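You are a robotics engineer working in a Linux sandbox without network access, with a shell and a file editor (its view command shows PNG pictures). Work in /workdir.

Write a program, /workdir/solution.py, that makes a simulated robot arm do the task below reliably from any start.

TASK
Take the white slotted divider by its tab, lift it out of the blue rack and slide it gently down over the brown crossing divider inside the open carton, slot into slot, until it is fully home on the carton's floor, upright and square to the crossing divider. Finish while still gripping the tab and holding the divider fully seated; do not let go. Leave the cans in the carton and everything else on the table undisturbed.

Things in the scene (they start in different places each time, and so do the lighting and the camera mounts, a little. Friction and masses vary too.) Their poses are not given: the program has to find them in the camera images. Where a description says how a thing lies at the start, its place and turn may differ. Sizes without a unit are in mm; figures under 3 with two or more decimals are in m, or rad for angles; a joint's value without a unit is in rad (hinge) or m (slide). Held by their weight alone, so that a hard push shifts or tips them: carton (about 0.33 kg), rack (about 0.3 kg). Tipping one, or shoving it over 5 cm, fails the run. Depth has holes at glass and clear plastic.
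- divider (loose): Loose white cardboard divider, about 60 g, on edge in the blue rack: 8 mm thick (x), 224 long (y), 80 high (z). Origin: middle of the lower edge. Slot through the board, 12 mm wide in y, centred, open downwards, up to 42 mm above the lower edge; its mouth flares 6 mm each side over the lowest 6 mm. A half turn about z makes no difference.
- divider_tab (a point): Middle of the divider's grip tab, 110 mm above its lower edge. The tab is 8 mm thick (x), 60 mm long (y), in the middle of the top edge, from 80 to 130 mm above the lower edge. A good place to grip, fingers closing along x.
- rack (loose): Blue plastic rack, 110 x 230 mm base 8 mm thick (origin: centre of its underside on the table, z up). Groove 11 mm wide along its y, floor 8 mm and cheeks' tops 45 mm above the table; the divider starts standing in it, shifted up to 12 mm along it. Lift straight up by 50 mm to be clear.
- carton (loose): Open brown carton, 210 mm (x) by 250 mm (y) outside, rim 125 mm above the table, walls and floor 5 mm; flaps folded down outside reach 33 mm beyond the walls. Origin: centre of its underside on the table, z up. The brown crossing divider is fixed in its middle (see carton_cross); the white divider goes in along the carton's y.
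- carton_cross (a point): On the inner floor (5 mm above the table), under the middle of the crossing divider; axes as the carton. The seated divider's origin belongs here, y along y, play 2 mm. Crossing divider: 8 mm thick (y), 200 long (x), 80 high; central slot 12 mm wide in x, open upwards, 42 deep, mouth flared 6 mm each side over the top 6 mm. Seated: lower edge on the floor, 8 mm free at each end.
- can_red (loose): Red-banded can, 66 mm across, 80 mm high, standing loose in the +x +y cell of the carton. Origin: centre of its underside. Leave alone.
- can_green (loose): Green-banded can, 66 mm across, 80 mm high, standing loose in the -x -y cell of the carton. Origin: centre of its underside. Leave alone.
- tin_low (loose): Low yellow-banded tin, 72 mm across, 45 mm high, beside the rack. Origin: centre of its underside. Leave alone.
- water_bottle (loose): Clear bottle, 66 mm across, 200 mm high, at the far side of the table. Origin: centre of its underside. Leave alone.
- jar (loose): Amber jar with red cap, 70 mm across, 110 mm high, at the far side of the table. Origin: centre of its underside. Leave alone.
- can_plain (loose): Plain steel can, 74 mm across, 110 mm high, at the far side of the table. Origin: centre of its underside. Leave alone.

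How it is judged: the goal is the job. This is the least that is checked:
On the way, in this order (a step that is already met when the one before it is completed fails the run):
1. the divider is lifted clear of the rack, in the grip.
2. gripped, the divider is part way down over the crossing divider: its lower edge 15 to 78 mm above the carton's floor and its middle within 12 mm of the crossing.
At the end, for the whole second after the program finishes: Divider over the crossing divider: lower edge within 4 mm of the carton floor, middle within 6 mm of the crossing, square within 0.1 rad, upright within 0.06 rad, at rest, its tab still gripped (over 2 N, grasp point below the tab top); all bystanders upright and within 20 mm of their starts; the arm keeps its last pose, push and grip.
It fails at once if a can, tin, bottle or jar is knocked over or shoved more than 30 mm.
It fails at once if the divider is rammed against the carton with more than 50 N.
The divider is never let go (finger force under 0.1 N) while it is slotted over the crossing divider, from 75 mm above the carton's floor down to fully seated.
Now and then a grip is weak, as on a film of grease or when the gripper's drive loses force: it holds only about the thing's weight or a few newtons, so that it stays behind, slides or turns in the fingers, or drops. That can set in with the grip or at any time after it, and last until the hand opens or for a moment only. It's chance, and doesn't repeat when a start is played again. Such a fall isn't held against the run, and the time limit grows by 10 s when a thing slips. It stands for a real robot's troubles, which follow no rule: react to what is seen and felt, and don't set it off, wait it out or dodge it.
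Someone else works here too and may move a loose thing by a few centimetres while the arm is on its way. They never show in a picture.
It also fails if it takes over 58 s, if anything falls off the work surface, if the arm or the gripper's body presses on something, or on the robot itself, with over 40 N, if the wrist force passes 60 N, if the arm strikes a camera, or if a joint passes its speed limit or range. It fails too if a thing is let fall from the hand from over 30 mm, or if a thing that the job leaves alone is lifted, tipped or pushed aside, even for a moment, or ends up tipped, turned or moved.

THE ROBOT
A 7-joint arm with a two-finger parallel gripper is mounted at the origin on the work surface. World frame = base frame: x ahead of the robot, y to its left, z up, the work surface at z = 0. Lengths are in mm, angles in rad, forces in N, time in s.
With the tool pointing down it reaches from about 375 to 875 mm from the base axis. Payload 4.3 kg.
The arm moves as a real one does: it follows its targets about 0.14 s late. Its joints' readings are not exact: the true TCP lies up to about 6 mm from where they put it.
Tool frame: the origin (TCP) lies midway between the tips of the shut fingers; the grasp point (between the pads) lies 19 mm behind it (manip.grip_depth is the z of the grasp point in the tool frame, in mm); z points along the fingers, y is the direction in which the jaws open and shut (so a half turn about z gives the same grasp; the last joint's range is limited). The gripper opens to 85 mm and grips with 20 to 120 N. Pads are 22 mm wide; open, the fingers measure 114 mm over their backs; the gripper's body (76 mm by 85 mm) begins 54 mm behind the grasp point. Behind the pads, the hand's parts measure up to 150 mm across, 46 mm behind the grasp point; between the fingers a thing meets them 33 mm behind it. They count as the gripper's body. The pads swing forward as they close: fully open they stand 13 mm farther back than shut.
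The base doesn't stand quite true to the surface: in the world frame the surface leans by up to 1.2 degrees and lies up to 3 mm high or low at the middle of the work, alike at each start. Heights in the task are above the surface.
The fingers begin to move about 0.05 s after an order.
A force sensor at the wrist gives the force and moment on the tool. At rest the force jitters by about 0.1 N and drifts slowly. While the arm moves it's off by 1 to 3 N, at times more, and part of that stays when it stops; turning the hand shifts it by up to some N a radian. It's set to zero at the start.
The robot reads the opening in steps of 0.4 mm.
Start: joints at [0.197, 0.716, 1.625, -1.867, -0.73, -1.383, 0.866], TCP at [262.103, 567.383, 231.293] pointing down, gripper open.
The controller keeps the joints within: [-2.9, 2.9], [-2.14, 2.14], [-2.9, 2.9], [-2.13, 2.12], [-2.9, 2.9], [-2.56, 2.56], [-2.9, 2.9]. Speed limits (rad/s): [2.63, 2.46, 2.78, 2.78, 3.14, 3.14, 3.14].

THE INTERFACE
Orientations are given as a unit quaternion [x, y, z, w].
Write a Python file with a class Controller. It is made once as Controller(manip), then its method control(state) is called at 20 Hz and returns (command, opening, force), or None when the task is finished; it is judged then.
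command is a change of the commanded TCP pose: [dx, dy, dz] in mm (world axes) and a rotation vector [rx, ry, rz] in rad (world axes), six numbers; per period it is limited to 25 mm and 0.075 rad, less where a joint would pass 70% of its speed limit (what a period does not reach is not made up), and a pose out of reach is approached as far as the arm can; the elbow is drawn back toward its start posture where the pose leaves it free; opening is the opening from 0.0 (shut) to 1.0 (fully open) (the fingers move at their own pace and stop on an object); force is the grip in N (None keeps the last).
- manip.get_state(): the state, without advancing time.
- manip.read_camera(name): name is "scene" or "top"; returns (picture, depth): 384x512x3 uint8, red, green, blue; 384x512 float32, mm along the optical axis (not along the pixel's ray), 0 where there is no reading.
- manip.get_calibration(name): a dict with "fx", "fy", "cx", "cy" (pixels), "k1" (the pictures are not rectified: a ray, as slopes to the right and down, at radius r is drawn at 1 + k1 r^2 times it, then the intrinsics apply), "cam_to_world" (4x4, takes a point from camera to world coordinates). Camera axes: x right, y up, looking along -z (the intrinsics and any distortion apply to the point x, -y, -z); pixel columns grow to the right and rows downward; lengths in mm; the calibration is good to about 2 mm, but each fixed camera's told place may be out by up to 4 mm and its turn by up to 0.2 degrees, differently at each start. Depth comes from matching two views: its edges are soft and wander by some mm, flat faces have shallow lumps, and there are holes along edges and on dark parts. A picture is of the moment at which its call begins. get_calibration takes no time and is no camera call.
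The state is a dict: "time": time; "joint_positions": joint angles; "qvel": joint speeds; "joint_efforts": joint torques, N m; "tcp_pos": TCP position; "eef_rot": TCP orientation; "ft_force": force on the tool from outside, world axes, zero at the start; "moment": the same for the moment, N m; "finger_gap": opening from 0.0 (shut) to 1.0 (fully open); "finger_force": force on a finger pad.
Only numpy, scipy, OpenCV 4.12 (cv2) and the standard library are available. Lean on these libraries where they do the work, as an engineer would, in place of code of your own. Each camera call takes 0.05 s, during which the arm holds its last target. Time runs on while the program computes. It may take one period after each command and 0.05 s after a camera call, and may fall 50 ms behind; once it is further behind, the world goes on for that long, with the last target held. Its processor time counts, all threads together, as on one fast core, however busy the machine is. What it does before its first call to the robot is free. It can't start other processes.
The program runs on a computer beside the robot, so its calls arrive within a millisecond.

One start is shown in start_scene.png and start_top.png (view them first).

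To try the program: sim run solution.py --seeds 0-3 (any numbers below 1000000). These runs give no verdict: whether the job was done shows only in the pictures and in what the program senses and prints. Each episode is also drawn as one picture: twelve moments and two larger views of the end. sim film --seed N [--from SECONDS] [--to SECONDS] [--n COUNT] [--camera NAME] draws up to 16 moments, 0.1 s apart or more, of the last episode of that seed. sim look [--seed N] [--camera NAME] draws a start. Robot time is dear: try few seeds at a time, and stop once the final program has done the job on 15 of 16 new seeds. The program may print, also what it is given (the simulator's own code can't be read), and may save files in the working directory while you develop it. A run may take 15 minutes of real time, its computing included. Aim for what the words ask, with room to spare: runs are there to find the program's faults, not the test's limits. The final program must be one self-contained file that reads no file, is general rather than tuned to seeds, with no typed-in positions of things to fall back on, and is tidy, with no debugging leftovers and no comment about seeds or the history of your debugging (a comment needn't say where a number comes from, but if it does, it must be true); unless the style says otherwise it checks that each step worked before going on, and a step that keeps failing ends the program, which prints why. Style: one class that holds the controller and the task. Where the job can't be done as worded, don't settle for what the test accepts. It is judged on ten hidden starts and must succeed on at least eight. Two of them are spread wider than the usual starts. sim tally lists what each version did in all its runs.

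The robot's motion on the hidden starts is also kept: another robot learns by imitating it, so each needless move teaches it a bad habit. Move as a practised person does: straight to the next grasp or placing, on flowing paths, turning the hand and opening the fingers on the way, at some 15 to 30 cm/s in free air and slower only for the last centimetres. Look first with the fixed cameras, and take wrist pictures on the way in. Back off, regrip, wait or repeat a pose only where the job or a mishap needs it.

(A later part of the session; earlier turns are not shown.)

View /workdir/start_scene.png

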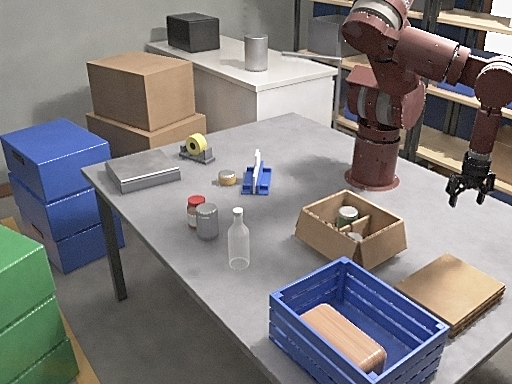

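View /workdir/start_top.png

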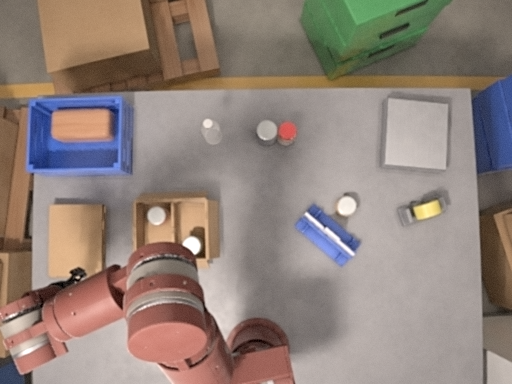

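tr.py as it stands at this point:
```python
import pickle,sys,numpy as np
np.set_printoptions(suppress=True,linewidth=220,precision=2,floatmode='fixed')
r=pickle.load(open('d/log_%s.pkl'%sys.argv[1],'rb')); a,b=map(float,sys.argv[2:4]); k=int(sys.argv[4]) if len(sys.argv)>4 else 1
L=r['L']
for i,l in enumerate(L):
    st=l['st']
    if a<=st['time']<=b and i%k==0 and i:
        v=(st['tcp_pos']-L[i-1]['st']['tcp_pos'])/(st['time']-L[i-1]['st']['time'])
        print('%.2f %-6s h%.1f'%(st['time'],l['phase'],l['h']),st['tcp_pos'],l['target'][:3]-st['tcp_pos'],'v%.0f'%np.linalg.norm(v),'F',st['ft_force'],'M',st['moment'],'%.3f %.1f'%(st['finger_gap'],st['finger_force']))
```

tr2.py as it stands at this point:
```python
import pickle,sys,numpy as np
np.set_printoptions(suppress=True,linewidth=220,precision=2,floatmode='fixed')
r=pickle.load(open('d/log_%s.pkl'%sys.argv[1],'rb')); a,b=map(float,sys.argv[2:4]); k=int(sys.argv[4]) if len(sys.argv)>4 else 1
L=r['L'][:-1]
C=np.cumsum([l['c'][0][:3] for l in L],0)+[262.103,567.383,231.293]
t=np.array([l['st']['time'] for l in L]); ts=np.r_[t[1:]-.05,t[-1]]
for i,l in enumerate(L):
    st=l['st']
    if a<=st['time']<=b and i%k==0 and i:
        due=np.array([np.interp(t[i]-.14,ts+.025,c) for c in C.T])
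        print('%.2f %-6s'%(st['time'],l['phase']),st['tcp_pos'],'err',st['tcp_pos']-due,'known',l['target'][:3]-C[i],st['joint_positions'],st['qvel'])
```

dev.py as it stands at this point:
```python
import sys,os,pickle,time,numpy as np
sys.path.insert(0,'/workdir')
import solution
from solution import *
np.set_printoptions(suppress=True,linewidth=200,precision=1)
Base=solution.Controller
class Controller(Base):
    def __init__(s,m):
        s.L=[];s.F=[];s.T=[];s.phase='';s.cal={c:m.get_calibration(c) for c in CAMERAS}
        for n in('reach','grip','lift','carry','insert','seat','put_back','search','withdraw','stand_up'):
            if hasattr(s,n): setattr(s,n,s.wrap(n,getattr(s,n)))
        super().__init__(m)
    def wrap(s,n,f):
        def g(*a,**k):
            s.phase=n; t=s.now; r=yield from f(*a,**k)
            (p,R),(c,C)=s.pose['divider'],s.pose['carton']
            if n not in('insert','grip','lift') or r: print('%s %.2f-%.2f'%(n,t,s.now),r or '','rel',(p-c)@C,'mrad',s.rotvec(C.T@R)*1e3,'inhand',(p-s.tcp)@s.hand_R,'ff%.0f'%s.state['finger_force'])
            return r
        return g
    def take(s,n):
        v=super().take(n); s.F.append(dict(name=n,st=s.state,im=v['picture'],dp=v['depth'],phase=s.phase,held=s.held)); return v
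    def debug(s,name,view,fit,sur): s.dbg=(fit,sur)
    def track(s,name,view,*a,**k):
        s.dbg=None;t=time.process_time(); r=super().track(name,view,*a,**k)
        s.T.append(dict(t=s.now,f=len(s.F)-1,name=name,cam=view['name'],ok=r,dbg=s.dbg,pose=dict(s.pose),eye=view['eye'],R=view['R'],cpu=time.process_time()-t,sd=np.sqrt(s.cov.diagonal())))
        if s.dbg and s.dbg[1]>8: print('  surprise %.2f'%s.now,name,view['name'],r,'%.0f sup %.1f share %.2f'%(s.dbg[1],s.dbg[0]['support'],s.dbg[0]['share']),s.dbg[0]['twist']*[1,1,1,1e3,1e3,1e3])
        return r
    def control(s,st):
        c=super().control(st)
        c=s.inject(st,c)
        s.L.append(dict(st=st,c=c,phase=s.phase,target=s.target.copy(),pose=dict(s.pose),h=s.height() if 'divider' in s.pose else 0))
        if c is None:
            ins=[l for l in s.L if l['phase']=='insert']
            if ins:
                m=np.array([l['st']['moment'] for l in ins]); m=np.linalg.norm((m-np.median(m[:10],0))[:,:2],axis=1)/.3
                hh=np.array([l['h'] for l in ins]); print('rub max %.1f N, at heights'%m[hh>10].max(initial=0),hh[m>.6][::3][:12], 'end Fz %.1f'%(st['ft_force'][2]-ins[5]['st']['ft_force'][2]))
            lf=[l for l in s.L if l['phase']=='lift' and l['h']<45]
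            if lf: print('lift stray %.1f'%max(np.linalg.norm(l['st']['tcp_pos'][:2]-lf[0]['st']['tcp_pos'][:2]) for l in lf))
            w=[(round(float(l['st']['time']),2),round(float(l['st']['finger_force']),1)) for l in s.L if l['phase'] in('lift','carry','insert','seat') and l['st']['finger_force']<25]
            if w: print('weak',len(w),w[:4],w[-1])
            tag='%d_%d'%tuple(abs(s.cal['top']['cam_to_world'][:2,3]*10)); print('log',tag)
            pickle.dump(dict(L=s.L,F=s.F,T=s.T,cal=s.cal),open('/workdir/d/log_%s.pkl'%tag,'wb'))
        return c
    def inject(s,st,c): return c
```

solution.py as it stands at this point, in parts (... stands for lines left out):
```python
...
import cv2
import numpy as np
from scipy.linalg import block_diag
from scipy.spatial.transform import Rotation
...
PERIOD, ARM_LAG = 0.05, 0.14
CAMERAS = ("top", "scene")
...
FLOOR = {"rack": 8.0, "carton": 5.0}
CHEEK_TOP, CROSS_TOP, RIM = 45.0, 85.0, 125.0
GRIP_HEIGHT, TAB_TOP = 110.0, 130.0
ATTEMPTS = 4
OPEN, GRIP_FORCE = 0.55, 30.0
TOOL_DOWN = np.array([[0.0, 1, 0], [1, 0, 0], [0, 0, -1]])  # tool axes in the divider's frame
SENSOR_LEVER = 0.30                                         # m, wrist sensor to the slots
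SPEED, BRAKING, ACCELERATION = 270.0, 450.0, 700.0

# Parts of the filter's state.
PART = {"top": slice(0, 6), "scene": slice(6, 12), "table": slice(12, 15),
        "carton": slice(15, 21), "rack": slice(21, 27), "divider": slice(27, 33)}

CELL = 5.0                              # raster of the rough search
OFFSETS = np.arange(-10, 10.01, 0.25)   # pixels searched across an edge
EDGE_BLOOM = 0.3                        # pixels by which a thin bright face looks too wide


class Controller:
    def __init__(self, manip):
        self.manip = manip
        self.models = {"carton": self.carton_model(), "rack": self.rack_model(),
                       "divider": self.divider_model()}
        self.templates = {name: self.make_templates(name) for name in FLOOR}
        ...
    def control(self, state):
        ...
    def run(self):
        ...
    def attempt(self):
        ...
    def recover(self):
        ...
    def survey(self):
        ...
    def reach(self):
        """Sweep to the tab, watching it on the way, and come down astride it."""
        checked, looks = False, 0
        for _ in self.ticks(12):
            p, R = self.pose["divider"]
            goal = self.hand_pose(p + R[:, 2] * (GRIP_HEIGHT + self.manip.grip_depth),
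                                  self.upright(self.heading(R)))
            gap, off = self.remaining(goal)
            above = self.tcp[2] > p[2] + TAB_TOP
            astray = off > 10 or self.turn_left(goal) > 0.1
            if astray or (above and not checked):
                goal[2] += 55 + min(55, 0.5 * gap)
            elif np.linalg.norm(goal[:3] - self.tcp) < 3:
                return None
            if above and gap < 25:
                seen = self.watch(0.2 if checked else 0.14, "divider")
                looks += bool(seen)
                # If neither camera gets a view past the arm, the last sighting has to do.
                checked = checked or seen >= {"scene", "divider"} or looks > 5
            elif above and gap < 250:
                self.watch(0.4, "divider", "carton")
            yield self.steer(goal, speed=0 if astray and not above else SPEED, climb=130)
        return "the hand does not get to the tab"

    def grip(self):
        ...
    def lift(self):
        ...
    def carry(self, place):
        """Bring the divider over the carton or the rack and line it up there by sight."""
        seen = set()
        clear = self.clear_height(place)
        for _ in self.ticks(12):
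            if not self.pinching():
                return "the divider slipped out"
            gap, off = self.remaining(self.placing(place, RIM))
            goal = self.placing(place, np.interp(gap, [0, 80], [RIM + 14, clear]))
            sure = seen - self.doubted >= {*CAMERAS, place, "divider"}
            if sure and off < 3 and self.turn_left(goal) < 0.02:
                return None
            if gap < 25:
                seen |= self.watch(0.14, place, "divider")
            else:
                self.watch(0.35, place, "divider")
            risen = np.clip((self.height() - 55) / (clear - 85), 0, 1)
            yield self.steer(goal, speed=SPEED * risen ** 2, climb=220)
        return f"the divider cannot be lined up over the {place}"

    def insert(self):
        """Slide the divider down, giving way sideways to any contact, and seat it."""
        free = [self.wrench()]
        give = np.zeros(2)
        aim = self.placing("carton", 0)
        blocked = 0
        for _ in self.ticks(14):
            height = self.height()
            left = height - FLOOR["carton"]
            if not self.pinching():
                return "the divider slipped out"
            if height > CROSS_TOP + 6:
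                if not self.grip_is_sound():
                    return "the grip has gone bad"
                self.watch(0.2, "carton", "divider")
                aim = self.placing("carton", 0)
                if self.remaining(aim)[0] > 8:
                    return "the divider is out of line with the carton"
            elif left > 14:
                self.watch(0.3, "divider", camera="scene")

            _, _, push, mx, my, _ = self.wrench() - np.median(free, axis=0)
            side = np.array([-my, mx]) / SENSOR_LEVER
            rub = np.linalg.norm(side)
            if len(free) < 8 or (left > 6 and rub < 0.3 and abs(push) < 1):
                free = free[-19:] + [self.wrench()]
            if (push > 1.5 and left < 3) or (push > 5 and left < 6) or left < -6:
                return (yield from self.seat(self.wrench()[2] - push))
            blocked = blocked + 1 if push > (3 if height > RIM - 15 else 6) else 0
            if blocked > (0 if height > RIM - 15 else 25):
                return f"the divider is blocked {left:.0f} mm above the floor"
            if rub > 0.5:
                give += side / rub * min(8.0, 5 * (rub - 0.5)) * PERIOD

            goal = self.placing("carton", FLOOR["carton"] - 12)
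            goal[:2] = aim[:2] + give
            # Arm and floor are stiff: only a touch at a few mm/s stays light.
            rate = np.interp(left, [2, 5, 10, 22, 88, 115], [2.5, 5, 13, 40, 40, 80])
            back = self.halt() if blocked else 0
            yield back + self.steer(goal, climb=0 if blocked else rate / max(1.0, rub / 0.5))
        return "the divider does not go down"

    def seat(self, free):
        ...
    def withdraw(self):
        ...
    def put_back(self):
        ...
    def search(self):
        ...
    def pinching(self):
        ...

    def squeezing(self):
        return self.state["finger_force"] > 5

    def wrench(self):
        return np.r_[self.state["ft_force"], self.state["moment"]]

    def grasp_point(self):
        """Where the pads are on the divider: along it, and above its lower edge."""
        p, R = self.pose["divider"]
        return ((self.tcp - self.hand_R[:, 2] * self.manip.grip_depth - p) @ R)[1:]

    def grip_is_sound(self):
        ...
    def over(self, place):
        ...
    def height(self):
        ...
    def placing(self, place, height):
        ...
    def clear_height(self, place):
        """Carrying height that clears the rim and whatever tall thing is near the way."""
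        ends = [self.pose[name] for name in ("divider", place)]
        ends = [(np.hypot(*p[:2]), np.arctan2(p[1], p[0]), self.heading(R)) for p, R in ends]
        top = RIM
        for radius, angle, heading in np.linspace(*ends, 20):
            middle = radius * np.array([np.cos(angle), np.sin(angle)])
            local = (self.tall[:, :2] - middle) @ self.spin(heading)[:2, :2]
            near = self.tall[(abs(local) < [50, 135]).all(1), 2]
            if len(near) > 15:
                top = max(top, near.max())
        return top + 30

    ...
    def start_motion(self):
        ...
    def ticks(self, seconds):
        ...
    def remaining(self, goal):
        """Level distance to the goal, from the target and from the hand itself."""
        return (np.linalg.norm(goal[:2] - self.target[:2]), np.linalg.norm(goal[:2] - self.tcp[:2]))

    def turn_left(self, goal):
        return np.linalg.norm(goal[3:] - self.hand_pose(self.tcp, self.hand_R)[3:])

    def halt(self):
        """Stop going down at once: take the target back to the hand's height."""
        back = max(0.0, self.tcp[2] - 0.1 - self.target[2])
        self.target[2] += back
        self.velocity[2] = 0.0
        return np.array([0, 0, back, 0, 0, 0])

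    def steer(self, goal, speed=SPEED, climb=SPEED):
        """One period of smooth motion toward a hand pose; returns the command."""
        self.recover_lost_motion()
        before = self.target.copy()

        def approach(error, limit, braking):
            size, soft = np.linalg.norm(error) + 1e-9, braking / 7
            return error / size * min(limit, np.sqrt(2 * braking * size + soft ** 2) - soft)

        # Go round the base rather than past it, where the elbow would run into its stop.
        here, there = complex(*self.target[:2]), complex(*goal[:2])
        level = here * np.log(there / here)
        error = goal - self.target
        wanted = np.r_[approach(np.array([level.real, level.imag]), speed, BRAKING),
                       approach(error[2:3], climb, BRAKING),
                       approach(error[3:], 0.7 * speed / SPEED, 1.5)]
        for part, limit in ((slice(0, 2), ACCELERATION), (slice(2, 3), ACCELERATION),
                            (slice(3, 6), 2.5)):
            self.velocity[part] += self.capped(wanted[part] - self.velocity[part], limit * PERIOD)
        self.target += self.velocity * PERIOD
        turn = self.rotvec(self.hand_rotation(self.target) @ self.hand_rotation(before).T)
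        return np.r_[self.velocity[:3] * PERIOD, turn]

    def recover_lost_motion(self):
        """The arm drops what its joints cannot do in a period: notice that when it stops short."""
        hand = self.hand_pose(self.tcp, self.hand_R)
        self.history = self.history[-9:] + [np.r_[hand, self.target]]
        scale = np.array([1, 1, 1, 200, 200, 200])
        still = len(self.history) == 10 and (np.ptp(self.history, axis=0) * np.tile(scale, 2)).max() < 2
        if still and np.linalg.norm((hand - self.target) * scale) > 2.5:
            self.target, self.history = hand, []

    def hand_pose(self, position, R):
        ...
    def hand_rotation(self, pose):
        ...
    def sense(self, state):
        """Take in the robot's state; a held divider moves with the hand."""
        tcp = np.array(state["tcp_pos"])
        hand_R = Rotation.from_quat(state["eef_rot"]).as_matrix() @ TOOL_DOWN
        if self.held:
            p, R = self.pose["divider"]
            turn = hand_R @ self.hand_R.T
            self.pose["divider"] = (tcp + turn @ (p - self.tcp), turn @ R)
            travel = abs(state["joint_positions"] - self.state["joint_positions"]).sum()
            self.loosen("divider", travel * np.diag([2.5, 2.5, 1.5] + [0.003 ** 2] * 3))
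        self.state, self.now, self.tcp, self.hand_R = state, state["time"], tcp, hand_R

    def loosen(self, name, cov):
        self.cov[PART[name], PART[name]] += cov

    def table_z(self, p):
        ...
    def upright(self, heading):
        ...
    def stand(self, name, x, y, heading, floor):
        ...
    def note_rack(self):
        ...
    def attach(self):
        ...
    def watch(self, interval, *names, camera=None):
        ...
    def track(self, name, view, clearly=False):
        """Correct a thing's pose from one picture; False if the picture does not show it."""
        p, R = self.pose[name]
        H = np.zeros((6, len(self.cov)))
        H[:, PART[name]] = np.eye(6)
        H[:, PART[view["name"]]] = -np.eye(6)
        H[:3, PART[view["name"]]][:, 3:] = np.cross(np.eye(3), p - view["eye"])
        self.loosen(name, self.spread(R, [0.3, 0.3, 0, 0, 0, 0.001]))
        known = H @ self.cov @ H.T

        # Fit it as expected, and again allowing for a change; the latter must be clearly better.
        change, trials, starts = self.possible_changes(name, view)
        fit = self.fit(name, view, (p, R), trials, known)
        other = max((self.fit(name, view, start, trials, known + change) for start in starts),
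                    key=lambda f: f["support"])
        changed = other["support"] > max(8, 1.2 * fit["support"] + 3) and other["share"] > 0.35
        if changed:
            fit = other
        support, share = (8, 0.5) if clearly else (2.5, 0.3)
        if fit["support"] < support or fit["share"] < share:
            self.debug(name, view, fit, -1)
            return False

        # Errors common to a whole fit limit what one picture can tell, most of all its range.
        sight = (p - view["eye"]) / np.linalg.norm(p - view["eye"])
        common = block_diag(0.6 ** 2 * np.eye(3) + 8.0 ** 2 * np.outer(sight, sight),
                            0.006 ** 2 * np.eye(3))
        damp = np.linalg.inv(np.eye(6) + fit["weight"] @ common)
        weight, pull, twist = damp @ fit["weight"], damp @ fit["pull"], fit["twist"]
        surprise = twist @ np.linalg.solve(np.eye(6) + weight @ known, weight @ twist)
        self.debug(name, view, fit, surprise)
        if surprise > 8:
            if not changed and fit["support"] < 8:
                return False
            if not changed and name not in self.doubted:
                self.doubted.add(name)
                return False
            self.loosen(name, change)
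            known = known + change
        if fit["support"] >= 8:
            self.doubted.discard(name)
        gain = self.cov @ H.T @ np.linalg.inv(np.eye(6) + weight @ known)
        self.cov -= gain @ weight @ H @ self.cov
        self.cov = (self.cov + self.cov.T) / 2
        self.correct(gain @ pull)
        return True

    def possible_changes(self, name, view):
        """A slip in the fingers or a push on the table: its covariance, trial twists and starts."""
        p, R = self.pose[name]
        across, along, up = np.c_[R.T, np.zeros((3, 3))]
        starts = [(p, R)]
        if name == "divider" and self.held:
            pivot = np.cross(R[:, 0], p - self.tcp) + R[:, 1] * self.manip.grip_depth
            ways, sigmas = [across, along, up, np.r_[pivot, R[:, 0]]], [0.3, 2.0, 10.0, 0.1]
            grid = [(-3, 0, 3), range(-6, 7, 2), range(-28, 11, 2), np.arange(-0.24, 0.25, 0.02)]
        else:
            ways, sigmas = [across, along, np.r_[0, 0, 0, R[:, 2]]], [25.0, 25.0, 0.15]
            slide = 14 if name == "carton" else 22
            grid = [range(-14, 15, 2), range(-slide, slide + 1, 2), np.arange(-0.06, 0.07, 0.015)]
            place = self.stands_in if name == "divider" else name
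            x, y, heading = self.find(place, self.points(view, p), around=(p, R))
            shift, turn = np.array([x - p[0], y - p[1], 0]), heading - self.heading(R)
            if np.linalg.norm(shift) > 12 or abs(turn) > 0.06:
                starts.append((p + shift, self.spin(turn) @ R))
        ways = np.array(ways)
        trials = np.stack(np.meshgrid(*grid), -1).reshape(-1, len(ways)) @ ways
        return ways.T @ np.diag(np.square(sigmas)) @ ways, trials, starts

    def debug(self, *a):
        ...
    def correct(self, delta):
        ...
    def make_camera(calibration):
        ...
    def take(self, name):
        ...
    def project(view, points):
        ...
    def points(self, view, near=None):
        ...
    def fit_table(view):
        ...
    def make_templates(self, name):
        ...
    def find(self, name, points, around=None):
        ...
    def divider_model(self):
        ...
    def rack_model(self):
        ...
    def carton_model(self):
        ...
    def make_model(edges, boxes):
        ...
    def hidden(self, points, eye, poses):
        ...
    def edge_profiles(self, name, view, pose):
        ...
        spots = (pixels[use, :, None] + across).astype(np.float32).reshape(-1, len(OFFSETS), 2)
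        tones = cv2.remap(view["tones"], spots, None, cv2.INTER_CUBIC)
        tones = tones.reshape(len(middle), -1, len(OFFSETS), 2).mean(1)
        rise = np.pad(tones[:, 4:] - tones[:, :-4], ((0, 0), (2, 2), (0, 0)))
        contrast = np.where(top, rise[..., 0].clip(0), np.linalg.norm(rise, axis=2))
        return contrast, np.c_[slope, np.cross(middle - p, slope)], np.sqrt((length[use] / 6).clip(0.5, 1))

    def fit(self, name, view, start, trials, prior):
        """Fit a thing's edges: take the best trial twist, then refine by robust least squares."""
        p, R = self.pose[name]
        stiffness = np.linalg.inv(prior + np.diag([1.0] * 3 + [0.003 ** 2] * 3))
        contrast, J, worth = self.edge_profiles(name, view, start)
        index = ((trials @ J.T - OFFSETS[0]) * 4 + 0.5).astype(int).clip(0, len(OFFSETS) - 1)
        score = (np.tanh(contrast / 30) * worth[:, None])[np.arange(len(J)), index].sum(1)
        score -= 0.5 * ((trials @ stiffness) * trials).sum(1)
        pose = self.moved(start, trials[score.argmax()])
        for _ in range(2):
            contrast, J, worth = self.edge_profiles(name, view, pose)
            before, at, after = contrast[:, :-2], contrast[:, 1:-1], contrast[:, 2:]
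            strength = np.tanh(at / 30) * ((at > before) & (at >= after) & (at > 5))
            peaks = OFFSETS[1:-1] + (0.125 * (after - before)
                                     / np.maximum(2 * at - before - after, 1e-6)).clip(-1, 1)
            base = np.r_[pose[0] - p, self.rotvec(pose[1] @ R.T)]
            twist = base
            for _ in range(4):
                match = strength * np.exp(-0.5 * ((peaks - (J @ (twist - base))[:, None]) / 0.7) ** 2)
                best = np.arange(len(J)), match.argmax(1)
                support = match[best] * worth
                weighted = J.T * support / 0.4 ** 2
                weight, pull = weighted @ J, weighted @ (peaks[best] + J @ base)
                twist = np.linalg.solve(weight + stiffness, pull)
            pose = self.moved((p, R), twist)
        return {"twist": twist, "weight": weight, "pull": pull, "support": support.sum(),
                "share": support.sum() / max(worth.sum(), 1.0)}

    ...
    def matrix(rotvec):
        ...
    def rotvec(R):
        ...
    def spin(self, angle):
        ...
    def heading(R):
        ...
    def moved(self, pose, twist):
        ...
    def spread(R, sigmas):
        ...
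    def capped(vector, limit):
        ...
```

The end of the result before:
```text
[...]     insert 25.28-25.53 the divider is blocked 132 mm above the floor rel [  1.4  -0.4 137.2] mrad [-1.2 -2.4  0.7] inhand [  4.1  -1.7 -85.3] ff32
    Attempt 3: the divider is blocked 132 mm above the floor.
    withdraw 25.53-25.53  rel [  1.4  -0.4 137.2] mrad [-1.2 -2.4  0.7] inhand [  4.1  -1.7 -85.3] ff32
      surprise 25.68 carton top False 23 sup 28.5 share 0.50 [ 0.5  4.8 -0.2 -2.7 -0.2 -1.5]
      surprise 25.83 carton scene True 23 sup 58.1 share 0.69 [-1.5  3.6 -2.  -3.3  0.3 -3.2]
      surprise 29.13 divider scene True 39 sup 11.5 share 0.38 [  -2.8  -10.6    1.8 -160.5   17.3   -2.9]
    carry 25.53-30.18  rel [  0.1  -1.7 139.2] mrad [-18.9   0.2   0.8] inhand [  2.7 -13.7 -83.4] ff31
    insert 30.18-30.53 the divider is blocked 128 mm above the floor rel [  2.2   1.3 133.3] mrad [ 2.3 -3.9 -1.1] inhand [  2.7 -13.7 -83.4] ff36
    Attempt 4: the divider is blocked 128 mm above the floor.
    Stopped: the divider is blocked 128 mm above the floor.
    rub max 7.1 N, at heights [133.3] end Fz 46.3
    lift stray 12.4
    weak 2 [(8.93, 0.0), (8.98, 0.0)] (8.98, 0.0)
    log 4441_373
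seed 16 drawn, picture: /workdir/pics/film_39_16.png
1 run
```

```bash
cd /workdir; rm d/log_4441_373.pkl d/log_4381_104.pkl; python3 tr.py 4661_182 15.3 16.4 1;  sim film --seed 16 --from 8.6 --to 12.2 --n 12
```

```text
15.32 insert h5.0 [ 520.28 -171.09   97.72] [-0.14  0.14 -0.71] v2 F [ 0.19 -0.01 -0.43] M [-0.01 -0.01  0.01] 0.088 29.5
15.37 insert h4.9 [ 520.25 -171.13   97.66] [-0.11  0.17 -0.78] v1 F [ 0.28  0.05 -0.59] M [-0.01 -0.01 -0.00] 0.088 29.5
15.42 insert h4.9 [ 520.24 -171.14   97.61] [-0.10  0.18 -0.85] v1 F [ 0.21  0.17 -0.47] M [-0.00 -0.02  0.01] 0.088 29.5
15.47 insert h4.7 [ 520.24 -171.08   97.50] [-0.10  0.12 -0.86] v3 F [ 0.37 -0.13 -0.45] M [-0.01 -0.01  0.00] 0.088 29.5
15.52 insert h4.5 [ 520.16 -171.03   97.29] [-0.02  0.07 -0.78] v5 F [ 0.17  0.18 -0.42] M [-0.01 -0.01  0.01] 0.088 29.5
15.57 insert h4.2 [ 520.10 -170.85   96.99] [ 0.04 -0.11 -0.61] v7 F [ 0.06 -0.23 -0.55] M [-0.01 -0.01  0.00] 0.088 29.5
15.62 seat   h3.9 [ 519.99 -170.73   96.68] [ 0.15 -0.23 -0.10] v7 F [ 0.20 -1.35  1.66] M [-0.10 -0.04 -0.01] 0.088 29.8
15.67 seat   h3.7 [ 519.92 -170.74   96.49] [ 0.22 -0.22  0.09] v4 F [ 0.88 -5.23 41.20] M [-0.73 -0.18  0.01] 0.088 35.2
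15.72 seat   h3.7 [ 519.96 -170.79   96.49] [ 0.18 -0.16  0.09] v1 F [ 0.86 -2.54 45.74] M [-0.24 -0.10 -0.02] 0.088 36.0
15.77 seat   h3.7 [ 519.97 -170.77   96.46] [ 0.17 -0.19  0.12] v1 F [ 0.35 -3.47 44.59] M [-0.36  0.03 -0.03] 0.088 35.8
15.82 seat   h3.7 [ 519.96 -170.79   96.47] [ 0.18 -0.16  0.11] v1 F [ 0.22 -4.06 44.61] M [-0.46  0.04 -0.02] 0.088 35.8
15.87 seat   h3.7 [ 519.96 -170.77   96.45] [ 0.18 -0.18  0.13] v1 F [ 0.15 -4.03 44.44] M [-0.47  0.04 -0.03] 0.088 35.8
15.92 seat   h3.7 [ 519.99 -170.78   96.47] [ 0.15 -0.17  0.11] v1 F [ 0.18 -4.01 44.48] M [-0.47  0.04 -0.01] 0.088 35.8
15.97 seat   h3.7 [ 519.95 -170.77   96.46] [ 0.19 -0.19  0.12] v1 F [ 0.23 -3.91 44.44] M [-0.47  0.04 -0.02] 0.088 35.8
16.02 seat   h3.7 [ 519.96 -170.81   96.48] [ 0.18 -0.15  0.10] v1 F [ 0.29 -3.93 44.59] M [-0.46  0.04 -0.03] 0.088 35.8
16.07 seat   h3.7 [ 520.00 -170.77   96.47] [ 0.14 -0.19  0.11] v1 F [ 0.22 -4.03 44.48] M [-0.47  0.04 -0.03] 0.088 35.8
16.12 seat   h3.7 [ 519.98 -170.78   96.48] [ 0.16 -0.18  0.10] v1 F [ 0.06 -4.06 44.58] M [-0.46  0.04 -0.02] 0.088 35.8
16.17 seat   h3.7 [ 519.98 -170.76   96.46] [ 0.16 -0.20  0.12] v0 F [ 0.20 -4.10 44.45] M [-0.47  0.04 -0.02] 0.088 35.8
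16.22 seat   h3.7 [ 519.98 -170.76   96.48] [ 0.16 -0.19  0.10] v0 F [ 0.17 -3.97 44.45] M [-0.47  0.04 -0.02] 0.088 35.8
16.27 seat   h3.7 [ 519.96 -170.75   96.46] [ 0.18 -0.21  0.12] v1 F [ 0.21 -4.05 44.54] M [-0.46  0.04 -0.01] 0.088 35.8
picture: /workdir/pics/part_0_16.png
```

View /workdir/pics/part_0_16.png

```bash
cd /workdir; python3 tr2.py 4661_182 13.5 15.7 2 | cut -c1-68,95-
```

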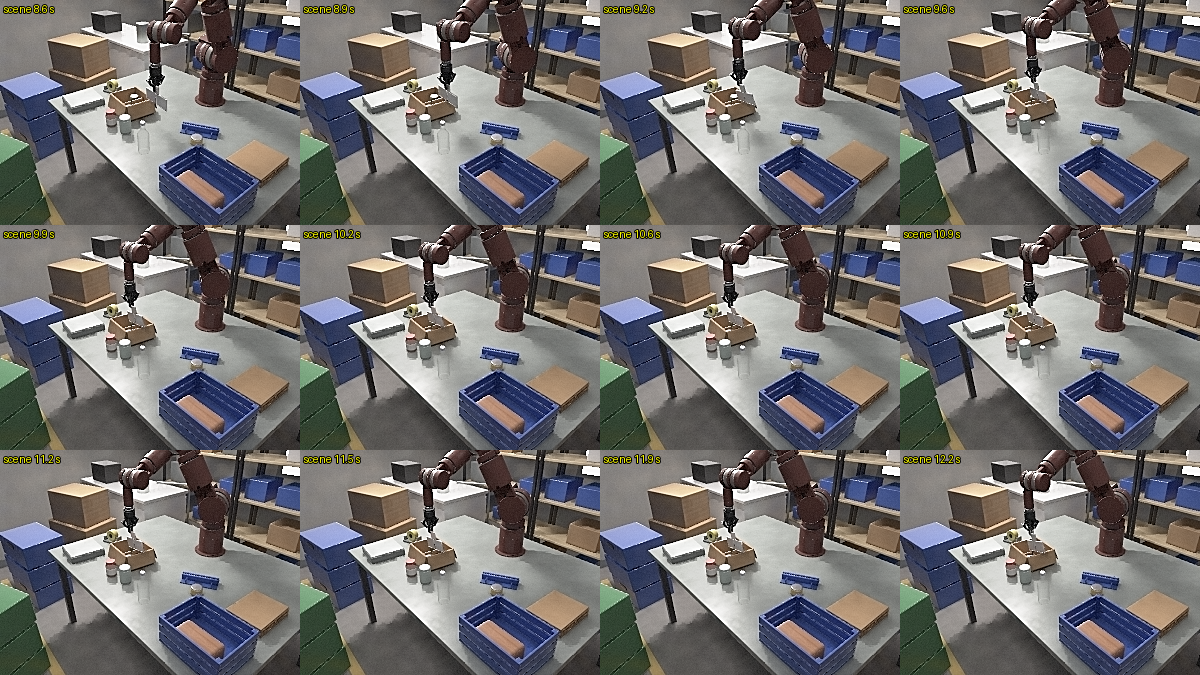

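```text
13.57 insert [ 522.19 -170.40  102.66] err [1.99 0.35 0.45] known [-0.57  1.05 -2.12 -0.67 -0.84 -0.95] [ 0.02  0.01 -0.03 -0.00 -0.01  0.02  0.00]
13.67 insert [ 522.26 -170.38  102.08] err [2.07 0.38 0.47] known [-0.57  1.05 -2.12 -0.67 -0.84 -0.95] [ 0.02  0.01 -0.02  0.00 -0.01  0.01  0.00]
13.77 insert [ 522.23 -170.46  101.58] err [2.04 0.29 0.45] known [-0.57  1.05 -2.12 -0.67 -0.84 -0.95] [ 0.01  0.01 -0.02 -0.00 -0.01  0.01  0.00]
13.87 insert [ 522.19 -170.51  101.11] err [2.00 0.24 0.42] known [-0.57  1.05 -2.12 -0.67 -0.84 -0.95] [ 0.01  0.01 -0.02  0.00 -0.01  0.01  0.00]
13.97 insert [ 522.16 -170.54  100.69] err [1.97 0.22 0.40] known [-0.57  1.04 -2.12 -0.67 -0.84 -0.95] [ 0.01  0.01 -0.02 -0.00 -0.01  0.01  0.00]
14.07 insert [ 522.19 -170.51  100.31] err [1.99 0.25 0.38] known [-0.57  1.04 -2.12 -0.67 -0.84 -0.95] [ 0.01  0.00 -0.01  0.00 -0.01  0.01 -0.00]
14.17 insert [ 522.19 -170.50   99.98] err [2.00 0.26 0.37] known [27  1.04 -2.12 -0.67 -0.84 -0.95] [ 0.01  0.00 -0.02 -0.00 -0.00  0.01 -0.00]
14.27 insert [ 522.23 -170.51   99.34] err [2.50 0.35 0.03] known [27  1.04 -2.12 -0.67 -0.83 -0.95] [ 0.05 -0.00 -0.09 -0.00 -0.00  0.05 -0.00]
14.37 insert [ 521.48 -171.22   98.02] err [ 2.63 -0.17 -1.03] known0.57  1.02 -2.12 -0.67 -0.83 -0.95] [ 0.06 -0.01 -0.11  0.00  0.03  0.04 -0.03]
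14.47 insert [ 519.99 -171.36   97.43] err [ 1.55 -0.22 -1.36] known0.57  1.02 -2.12 -0.67 -0.83 -0.96] [ 0.04 -0.02 -0.06 -0.00  0.05  0.02 -0.02]
14.57 insert [ 519.98 -170.92   98.00] err [ 1.72  0.27 -0.54] known0.57  1.01 -2.12 -0.67 -0.83 -0.96] [ 0.02 -0.02 -0.01 -0.00  0.01  0.02 -0.01]
14.67 insert [ 520.66 -170.70   98.61] err [2.48 0.50 0.32] known [27  1.01 -2.12 -0.67 -0.82 -0.96] [ 0.01 -0.01 -0.01 -0.00  0.00  0.01 -0.00]
14.77 insert [ 520.61 -170.78   98.58] err [2.47 0.42 0.53] known [27  1.01 -2.12 -0.67 -0.82 -0.96] [ 0.01 -0.00 -0.02 -0.00  0.00  0.01 -0.00]
14.87 insert [ 520.30 -171.16   98.32] err [2.17 0.05 0.53] known [27  1.01 -2.12 -0.67 -0.82 -0.96] [ 0.01  0.00 -0.02 -0.00  0.00  0.01 -0.00]
14.97 insert [ 520.17 -171.33   98.13] err [ 2.05 -0.12  0.59] known0.57  1.01 -2.12 -0.67 -0.82 -0.96] [ 0.01 -0.00 -0.01  0.00 -0.00  0.01 -0.00]
15.07 insert [ 520.27 -171.21   98.06] err [2.15 0.00 0.77] known [27  1.01 -2.12 -0.67 -0.82 -0.96] [ 0.01  0.00 -0.01 -0.00  0.00  0.01  0.00]
15.17 insert [ 520.35 -171.11   97.95] err [2.23 0.11 0.91] known [27  1.01 -2.12 -0.67 -0.82 -0.96] [ 0.01 -0.00 -0.01 -0.00 -0.00  0.01  0.00]
15.27 insert [ 520.26 -171.06   97.79] err [2.14 0.15 1.00] known [27  1.01 -2.12 -0.67 -0.82 -0.96] [ 0.01  0.00 -0.01  0.00 -0.00  0.01  0.00]
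15.37 insert [ 520.25 -171.13   97.66] err [2.13 0.08 1.12] known [27  1.00 -2.12 -0.67 -0.82 -0.96] [ 0.01 -0.00 -0.01 -0.00  0.00  0.01 -0.00]
15.47 insert [ 520.24 -171.08   97.50] err [2.13 0.13 1.20] known [27  1.00 -2.12 -0.67 -0.82 -0.96] [ 0.01  0.00 -0.01 -0.00 -0.00  0.01  0.00]
15.57 insert [ 520.10 -170.85   96.99] err [1.99 0.36 0.95] known [27  1.00 -2.12 -0.67 -0.82 -0.96] [ 0.01  0.01 -0.01 -0.00  0.00  0.00 -0.00]
15.67 seat   [ 519.92 -170.74   96.49] err [1.80 0.47 0.69] known [27  1.00 -2.12 -0.67 -0.82 -0.96] [ 0.00  0.00 -0.01 -0.00 -0.00  0.00 -0.00]
```

```bash
cd /workdir; python3 - <<'E'
import glob,pickle,numpy as np
S={}
for f in glob.glob('d/log_*.pkl'):
    r=pickle.load(open(f,'rb'))
    for t in r['T']:
        F=r['F'][t['f']]
        if t['dbg'] and t['dbg'][0]['support']>2.5: S.setdefault((t['name'],t['cam'],F['held'],F['phase']),[]).append((t['dbg'][0]['share'],t['dbg'][0]['support'],t['dbg'][1]))
for k in sorted(S):
    a=np.array(S[k]); print(k,len(a),'share',np.percentile(a[:,0],[0,5,50]).round(2),'sup',np.percentile(a[:,1],[0,5,50]).round(0),'sur',np.percentile(a[:,2],[95,99]).round(1))
E
```

```text
('carton', 'scene', False, '') 14 share [0.55 0.56 0.72] sup [54. 54. 71.] sur [2.7 3.1]
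('carton', 'scene', False, 'reach') 24 share [0.53 0.54 0.72] sup [45. 51. 69.] sur [2.  2.4]
('carton', 'scene', True, 'carry') 81 share [0.53 0.55 0.72] sup [34. 44. 62.] sur [1.4000e+00 1.8308e+03]
('carton', 'scene', True, 'insert') 40 share [0.5  0.55 0.71] sup [41. 46. 62.] sur [0.5 0.6]
('carton', 'scene', True, 'seat') 26 share [0.5  0.51 0.7 ] sup [43. 44. 65.] sur [0.5 0.8]
('carton', 'top', False, '') 14 share [0.41 0.42 0.48] sup [40. 49. 60.] sur [0.5 0.6]
('carton', 'top', False, 'reach') 40 share [0.38 0.42 0.48] sup [25. 30. 57.] sur [0.5 0.5]
('carton', 'top', True, 'carry') 90 share [0.24 0.34 0.47] sup [ 8. 15. 31.] sur [0.4 0.5]
('carton', 'top', True, 'insert') 42 share [0.36 0.37 0.46] sup [17. 21. 30.] sur [0.3 0.3]
('carton', 'top', True, 'seat') 26 share [0.37 0.37 0.46] sup [19. 20. 33.] sur [0.4 1.2]
('divider', 'scene', False, '') 14 share [0.77 0.77 0.84] sup [19. 20. 22.] sur [1.3 1.8]
('divider', 'scene', False, 'reach') 42 share [0.58 0.6  0.81] sup [13. 15. 21.] sur [   2.6 1427.4]
('divider', 'scene', True, 'carry') 81 share [0.65 0.68 0.8 ] sup [19. 19. 25.] sur [1.3 6.3]
('divider', 'scene', True, 'insert') 134 share [0.68 0.74 0.83] sup [ 9. 12. 19.] sur [0.4 0.7]
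('divider', 'scene', True, 'lift') 45 share [0.55 0.59 0.76] sup [10. 11. 18.] sur [1.1 1.5]
('divider', 'scene', True, 'seat') 26 share [0.69 0.8  0.84] sup [ 6.  7. 11.] sur [0.9 1.4]
('divider', 'top', False, '') 14 share [0.63 0.71 0.86] sup [12. 14. 17.] sur [0.8 0.9]
('divider', 'top', False, 'reach') 32 share [0.63 0.67 0.85] sup [ 3.  5. 12.] sur [0.4 0.5]
('divider', 'top', True, 'carry') 45 share [0.28 0.45 0.76] sup [3. 3. 7.] sur [1.  1.3]
('divider', 'top', True, 'insert') 21 share [0.57 0.6  0.8 ] sup [6. 6. 9.] sur [0.3 0.3]
('divider', 'top', True, 'seat') 14 share [0.56 0.57 0.86] sup [5. 5. 9.] sur [0.4 0.6]
```

```bash
cd /workdir; python3 - <<'E'
s=open('solution.py').read()
def sub(a,b,new):
    global s
    i=s.index(a); j=s.index(b,i); s=s[:i]+new+s[j:]
def rep(a,b,n=1):
    global s
    assert s.count(a)==n,a; s=s.replace(a,b)
rep('''        self.recover_lost_motion()
        before''','''        before''')
rep('''            yield self.steer(goal, speed=0 if''','''            self.recover_lost_motion()
            yield self.steer(goal, speed=0 if''')
rep('''            risen = np''','''            self.recover_lost_motion()
            risen = np''')
rep('''        self.history = self.history[-9:] + [np.r_[hand, self.target]]
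''','''        self.history = self.history[-13:] + [np.r_[hand, self.target]]
''')
rep("len(self.history) == 10","len(self.history) == 14")
rep("return top + 30","return top + 40")
rep("[0, 80], [RIM + 14, clear]","[0, 70], [RIM + 14, clear]")
rep("(clear - 85)","(clear - 95)")
rep('''        clear = self.clear_height(place)
        for _ in self.ticks(12):''','''        clear = self.clear_height(place)
        for _ in self.ticks(9):''')
rep('''                seen |= self.watch(0.14, place, "divider")
''','''                sight = self.watch(0.14, place, "divider")
                # Only the scene camera can tell how the divider hangs in the fingers.
                seen |= sight - {"divider"} if "top" in sight else sight
''')
rep('''        blocked = 0
''','''        blocked = limp = 0
''')
rep('''            left = height - FLOOR["carton"]
            if not self.pinching():
''','''            left = height - FLOOR["carton"]
            if not self.pinching():
                yield self.halt(rise=8)  # shut fingers must not come down on the tab
''')
rep('''            back = self.halt() if blocked else 0
            yield back + self.steer(goal, climb=0 if blocked else rate / max(1.0, rub / 0.5))''',
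'''            limp = 0 if self.squeezing() else limp + 1
            if blocked or 0 < limp < 6:
                yield self.halt() + self.steer(goal, climb=0)
            else:
                yield self.steer(goal, climb=rate / max(1.0, rub / 0.5))''')
rep("def halt(self):","def halt(self, rise=-0.1):")
rep("self.tcp[2] - 0.1 - self.target[2]","self.tcp[2] + rise - self.target[2]")
rep('''            self.loosen("divider", travel * np.diag([2.5, 2.5, 1.5] + [0.003 ** 2] * 3))
''','''            self.loosen("divider", travel * np.diag([2.5, 2.5, 1.5] + [0.003 ** 2] * 3))
            if abs(state["finger_force"] - self.state["finger_force"]) > 2.5 and self.height() > 12:
                # It may be shifting between the pads: the scene camera is to look next, at once.
                self.loosen("divider", self.spread(R, [0, 0.3, 3, 0.01, 0, 0]))
                self.looked_at, self.looked_with = -np.inf, "top"
''')
sub('''        p, R = self.pose[name]
        H = np.zeros''','''        # Errors common''','''        self.loosen(name, self.spread(self.pose[name][1], [0.3, 0.3, 0, 0, 0, 0.001]))
        H = self.seen_from(name, view)
        known = H @ self.cov @ H.T

        # Fit it as expected, and again allowing for a change; the latter must be clearly better.
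        fit = self.fit(name, view, self.pose[name], known)
        starts = [self.pose[name], *self.other_starts(name, view, fit)]
        other = max((self.fit(name, view, start, known + self.upset(name, start)) for start in starts),
                    key=lambda f: f["support"])
        changed = other["support"] > max(8, 1.2 * fit["support"] + 3)
        fit = other if changed else fit
        if fit["support"] < (8 if clearly else 2.5) or fit["share"] < LEAST_MATCH[name]:
            self.debug(name, view, fit, -1)
            return False
        p, R = self.pose[name] = fit["start"]
        H = self.seen_from(name, view)

''')
sub('''        if surprise > 8:''','''        if fit["support"] >= 8:
            self.doubted.discard''','''        if changed or surprise > 8:
            if not changed and fit["support"] < 8:
                return False
            if not changed and name not in self.doubted:
                self.doubted.add(name)
                return False
            self.loosen(name, self.upset(name, (p, R)))
            known = H @ self.cov @ H.T
''')
rep("self.debug(name, view, fit, surprise)","self.debug(name, view, fit, surprise + 1000 * changed)")
sub('''    def possible_changes''','''    def debug''','''    def seen_from(self, name, view):
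        """How errors in the filter's state show as a twist of a thing in this camera."""
        H = np.zeros((6, len(self.cov)))
        H[:, PART[name]] = np.eye(6)
        H[:, PART[view["name"]]] = -np.eye(6)
        H[:3, PART[view["name"]]][:, 3:] = np.cross(np.eye(3), self.pose[name][0] - view["eye"])
        return H

    def freedoms(self, name, pose):
        """Twists by which a thing can slip in the fingers or be pushed about on the table.

        Each comes with its likely size and the amounts to try in a fit.
        """
        p, R = pose
        across, along, up = np.c_[R.T, np.zeros((3, 3))]
        if name == "divider" and self.held:
            swing = np.r_[np.cross(R[:, 0], p - self.pads()), R[:, 0]]
            return [(across, 0.3, (-3, 0, 3)), (along, 3.0, range(-6, 7, 2)),
                    (up, 10.0, range(-28, 11, 2)), (swing, 0.1, np.arange(-0.2, 0.21, 0.02))]
        slide = 14 if name == "carton" else 22
        return [(across, 25.0, range(-14, 15, 2)), (along, 25.0, range(-slide, slide + 1, 2)),
                (np.r_[0, 0, 0, R[:, 2]], 0.15, np.arange(-0.06, 0.07, 0.015))]

    def upset(self, name, pose):
        """Covariance of such a slip or push."""
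        return sum(np.outer(twist, twist) * size ** 2 for twist, size, _ in self.freedoms(name, pose))

    def other_starts(self, name, view, fit):
        """Poses worth trying in case the thing has moved farther than a fit reaches."""
        p, R = self.pose[name]
        if name == "divider" and self.held:
            if view["name"] == "top" or fit["share"] > 0.65:
                return []
            turns = [self.matrix(R[:, 0] * angle) for angle in np.arange(-0.9, 1, 0.3)]
            return [(self.pads() + turn @ (p - 12 * R[:, 2] - self.pads()), turn @ R) for turn in turns]
        place = self.stands_in if name == "divider" else name
        x, y, heading = self.find(place, self.points(view, p), around=(p, R))
        shift, turn = np.array([x - p[0], y - p[1], 0]), heading - self.heading(R)
        return [(p + shift, self.spin(turn) @ R)] if np.linalg.norm(shift) > 12 or abs(turn) > 0.06 else []

''')
rep('''    def fit(self, name, view, start, trials, prior):''','''    def fit(self, name, view, start, prior):''')
rep('''        p, R = self.pose[name]
        stiffness''','''        p, R = start
        twists, _, amounts = zip(*self.freedoms(name, start))
        trials = np.stack(np.meshgrid(*amounts), -1).reshape(-1, len(twists)) @ np.array(twists)
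        stiffness''')
rep('''return {"twist": twist, "weight": weight, "pull": pull, "support": support.sum(),
                "share":''','''return {"start": start, "twist": twist, "weight": weight, "pull": pull,
                "support": support.sum(), "share":''')
rep('''    def grasp_point(self):''','''    def pads(self):
        return self.tcp - self.hand_R[:, 2] * self.manip.grip_depth

    def grasp_point(self):''')
rep("((self.tcp - self.hand_R[:, 2] * self.manip.grip_depth - p) @ R)[1:]","((self.pads() - p) @ R)[1:]")
rep('''looks too wide
''','''looks too wide
LEAST_MATCH = {"carton": 0.33, "rack": 0.3, "divider": 0.52}  # share of visible edges to be found
''')
open('solution.py','w').write(s)
s=open('dev.py').read()
rep("im=v['picture'],dp=v['depth']","im=v['picture'],dp=v['depth'].astype(np.uint16) if len(s.F)%9==0 else None")
rep("pickle.dump(dict(L=s.L,F=s.F,T=s.T,cal=s.cal)","[f.update(im=None,dp=None) for f in s.F[90:]]; pickle.dump(dict(L=s.L,F=s.F,T=s.T,cal=s.cal)")
open('dev.py','w').write(s)
E
cat > f.sh <<'E'
echo "$1" > mode; sim run inj.py --seeds $2 | grep -v "printed" | sed 's/peaks.*limit)://'
E
sh f.sh "drop move_rack" 14; sh f.sh "slide 0.07" 16;  sh f.sh "slide 0.02 move_carton" 13
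```

```text
seed 14: ran (19.64 s, 0.29 s of it while the program computed)
   {'wrist_N': 10.34, 'joint_speed': 0.42}
    INJECT move_rack 2.64
      surprise 2.94 divider scene True 1012 sup 24.5 share 0.81 [ 2.7  4.6 -0.5  1.   0.2 -0.1]
    reach 0.10-4.74  rel [215.2 316.9   8. ] mrad [  0.    2.6 111.5] inhand [ -0.5  -0.5 -93.9] ff0
    carry 6.49-9.19  rel [  2.3  -0.7 147.2] mrad [-1.1  1.3 -7.9] inhand [ -1.7  -0.3 -93.5] ff29
    INJECT drop 11.04
    insert 9.19-11.64 the divider slipped out rel [-1.8  3.5 51.4] mrad [1.5 2.3 5.2] inhand [  -2.8    0.4 -102.5] ff0
    Attempt 1: the divider slipped out.
    search 11.64-12.34  rel [2.  2.5 5. ] mrad [0.2 1.5 3.8] inhand [  -0.6    1.8 -157.8] ff0
    reach 12.34-13.74  rel [1.7 1.9 5. ] mrad [ 0.3  2.1 -0.4] inhand [ -1.   -0.3 -93.9] ff0
    seat 17.59-18.29  rel [0.2 1.8 6.1] mrad [ 1.9 -0.5  1.6] inhand [ -1.    1.1 -92.9] ff30
    The divider is seated and held.
    rub max 4.4 N, at heights [34.7 27. ] end Fz 4.7
    lift stray 380.4
    weak 8 [(11.14, 0.0), (11.24, 0.0), (11.29, 0.0), (11.34, 0.0)] (11.59, 0.0)
    log 4631_168
seed 14 drawn, picture: /workdir/pics/film_40_14.png
1 run
seed 16: ran (17.31 s, 0.36 s of it while the program computed)
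   {'wrist_N': 21.6, 'joint_speed': 0.64}
    reach 0.10-5.34  rel [-213.4  475.1    7.9] mrad [ -3.1   9.7 621.8] inhand [ -0.1   0.  -93.7] ff0
    INJECT slide 9.09
    carry 7.14-9.34 the divider slipped out rel [-16.2 149.7 156.4] mrad [ 1.4 10.4 -7.2] inhand [  -3.7    3.1 -101.3] ff0
    Attempt 1: the divider slipped out.
    search 9.34-10.04  rel [-211.2  475.8    7.9] mrad [  4.2 -13.6 623.9] inhand [-219.2  399.6 -254.1] ff0
    reach 10.04-13.99  rel [-210.5  476.7    7.8] mrad [  6.7 -21.7 622.7] inhand [  4.6   0.1 -92.9] ff0
    grip 13.99-15.19 the fingers missed the tab rel [-210.5  476.7    7.8] mrad [  6.7 -21.7 622.7] inhand [  4.4   0.5 -91.2] ff0
    Attempt 2: the fingers missed the tab.
    search 15.19-15.89 the divider stands neither in the rack nor in the carton, so its tab cannot be taken rel [-0.   0.   4.9] mrad [-0.2 -0.1  0. ] inhand [-102.3 -508.6 -142.9] ff0
    Stopped: the divider stands neither in the rack nor in the carton, so its tab cannot be taken.
    lift stray 12.6
    weak 2 [(9.19, 0.0), (9.29, 0.0)] (9.29, 0.0)
    log 4441_373
seed 16 drawn, picture: /workdir/pics/film_41_16.png
1 run
seed 13: ran (32.16 s, 0.36 s of it while the program computed)
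   {'wrist_N': 19.25, 'joint_speed': 0.27}
    reach 0.11-3.70  rel [-75.6 461.5   7.9] mrad [   0.1    1.3 -118. ] inhand [ -0.2  -0.5 -94. ] ff0
    INJECT slide 7.15
      surprise 7.25 divider scene False 8 sup 25.3 share 0.78 [-0.   1.4 -9.3  4.6  0.   0.9]
      surprise 7.35 divider scene True 12 sup 26.0 share 0.80 [ -0.2   1.6 -15.   -3.7   3.7   0.4]
    INJECT move_carton 7.85
      surprise 8.00 carton top True 1019 sup 17.0 share 0.40 [-5.  -0.7  0.2 -0.3 -0.3 -5.3]
    carry 5.45-9.00  rel [ -0.5   2.7 141.9] mrad [ 2.  -0.9 -7.7] inhand [  -0.8    2.9 -108.7] ff7
    insert 9.00-9.00 the grip has gone bad rel [ -0.5   2.7 141.9] mrad [ 2.  -0.9 -7.7] inhand [  -0.8    2.9 -108.7] ff7
    Attempt 1: the grip has gone bad.
    withdraw 9.00-9.00  rel [ -0.5   2.7 141.9] mrad [ 2.  -0.9 -7.7] inhand [  -0.8    2.9 -108.7] ff7
    carry 9.00-12.10  rel [-73.4 464.2 143.9] mrad [   2.9   -1.  -125.9] inhand [  -0.4    0.4 -108.7] ff7
    put_back 12.10-18.25  rel [-75.9 466.1  16.9] mrad [   0.9   -0.5 -124.2] inhand [  -2.2   -0.6 -109.7] ff7
    search 18.25-19.00  rel [-76.9 466.9   8.1] mrad [   1.     5.9 -121.4] inhand [  -2.4   -0.8 -118.4] ff0
    reach 19.00-19.65  rel [-76.9 466.9   8.1] mrad [   1.     5.9 -121.4] inhand [ -0.7   1.2 -93.7] ff0
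    carry 21.40-24.65  rel [  0.5   2.9 143.2] mrad [ 1.6 -2.  -0.3] inhand [ -2.6   1.8 -92.8] ff30
    seat 30.00-30.75  rel [1.1 0.7 4.7] mrad [ 3.2 -3.5 -0.7] inhand [ -3.    4.8 -91.2] ff30
    The divider is seated and held.
    rub max 0.2 N, at heights [] end Fz 3.5
    lift stray 8.8
    weak 72 [(7.25, 0.0), (7.55, 12.3), (7.65, 7.5), (7.75, 7.4)] (12.05, 7.3)
    log 4661_182
seed 13 drawn, picture: /workdir/pics/film_42_13.png
1 run
```

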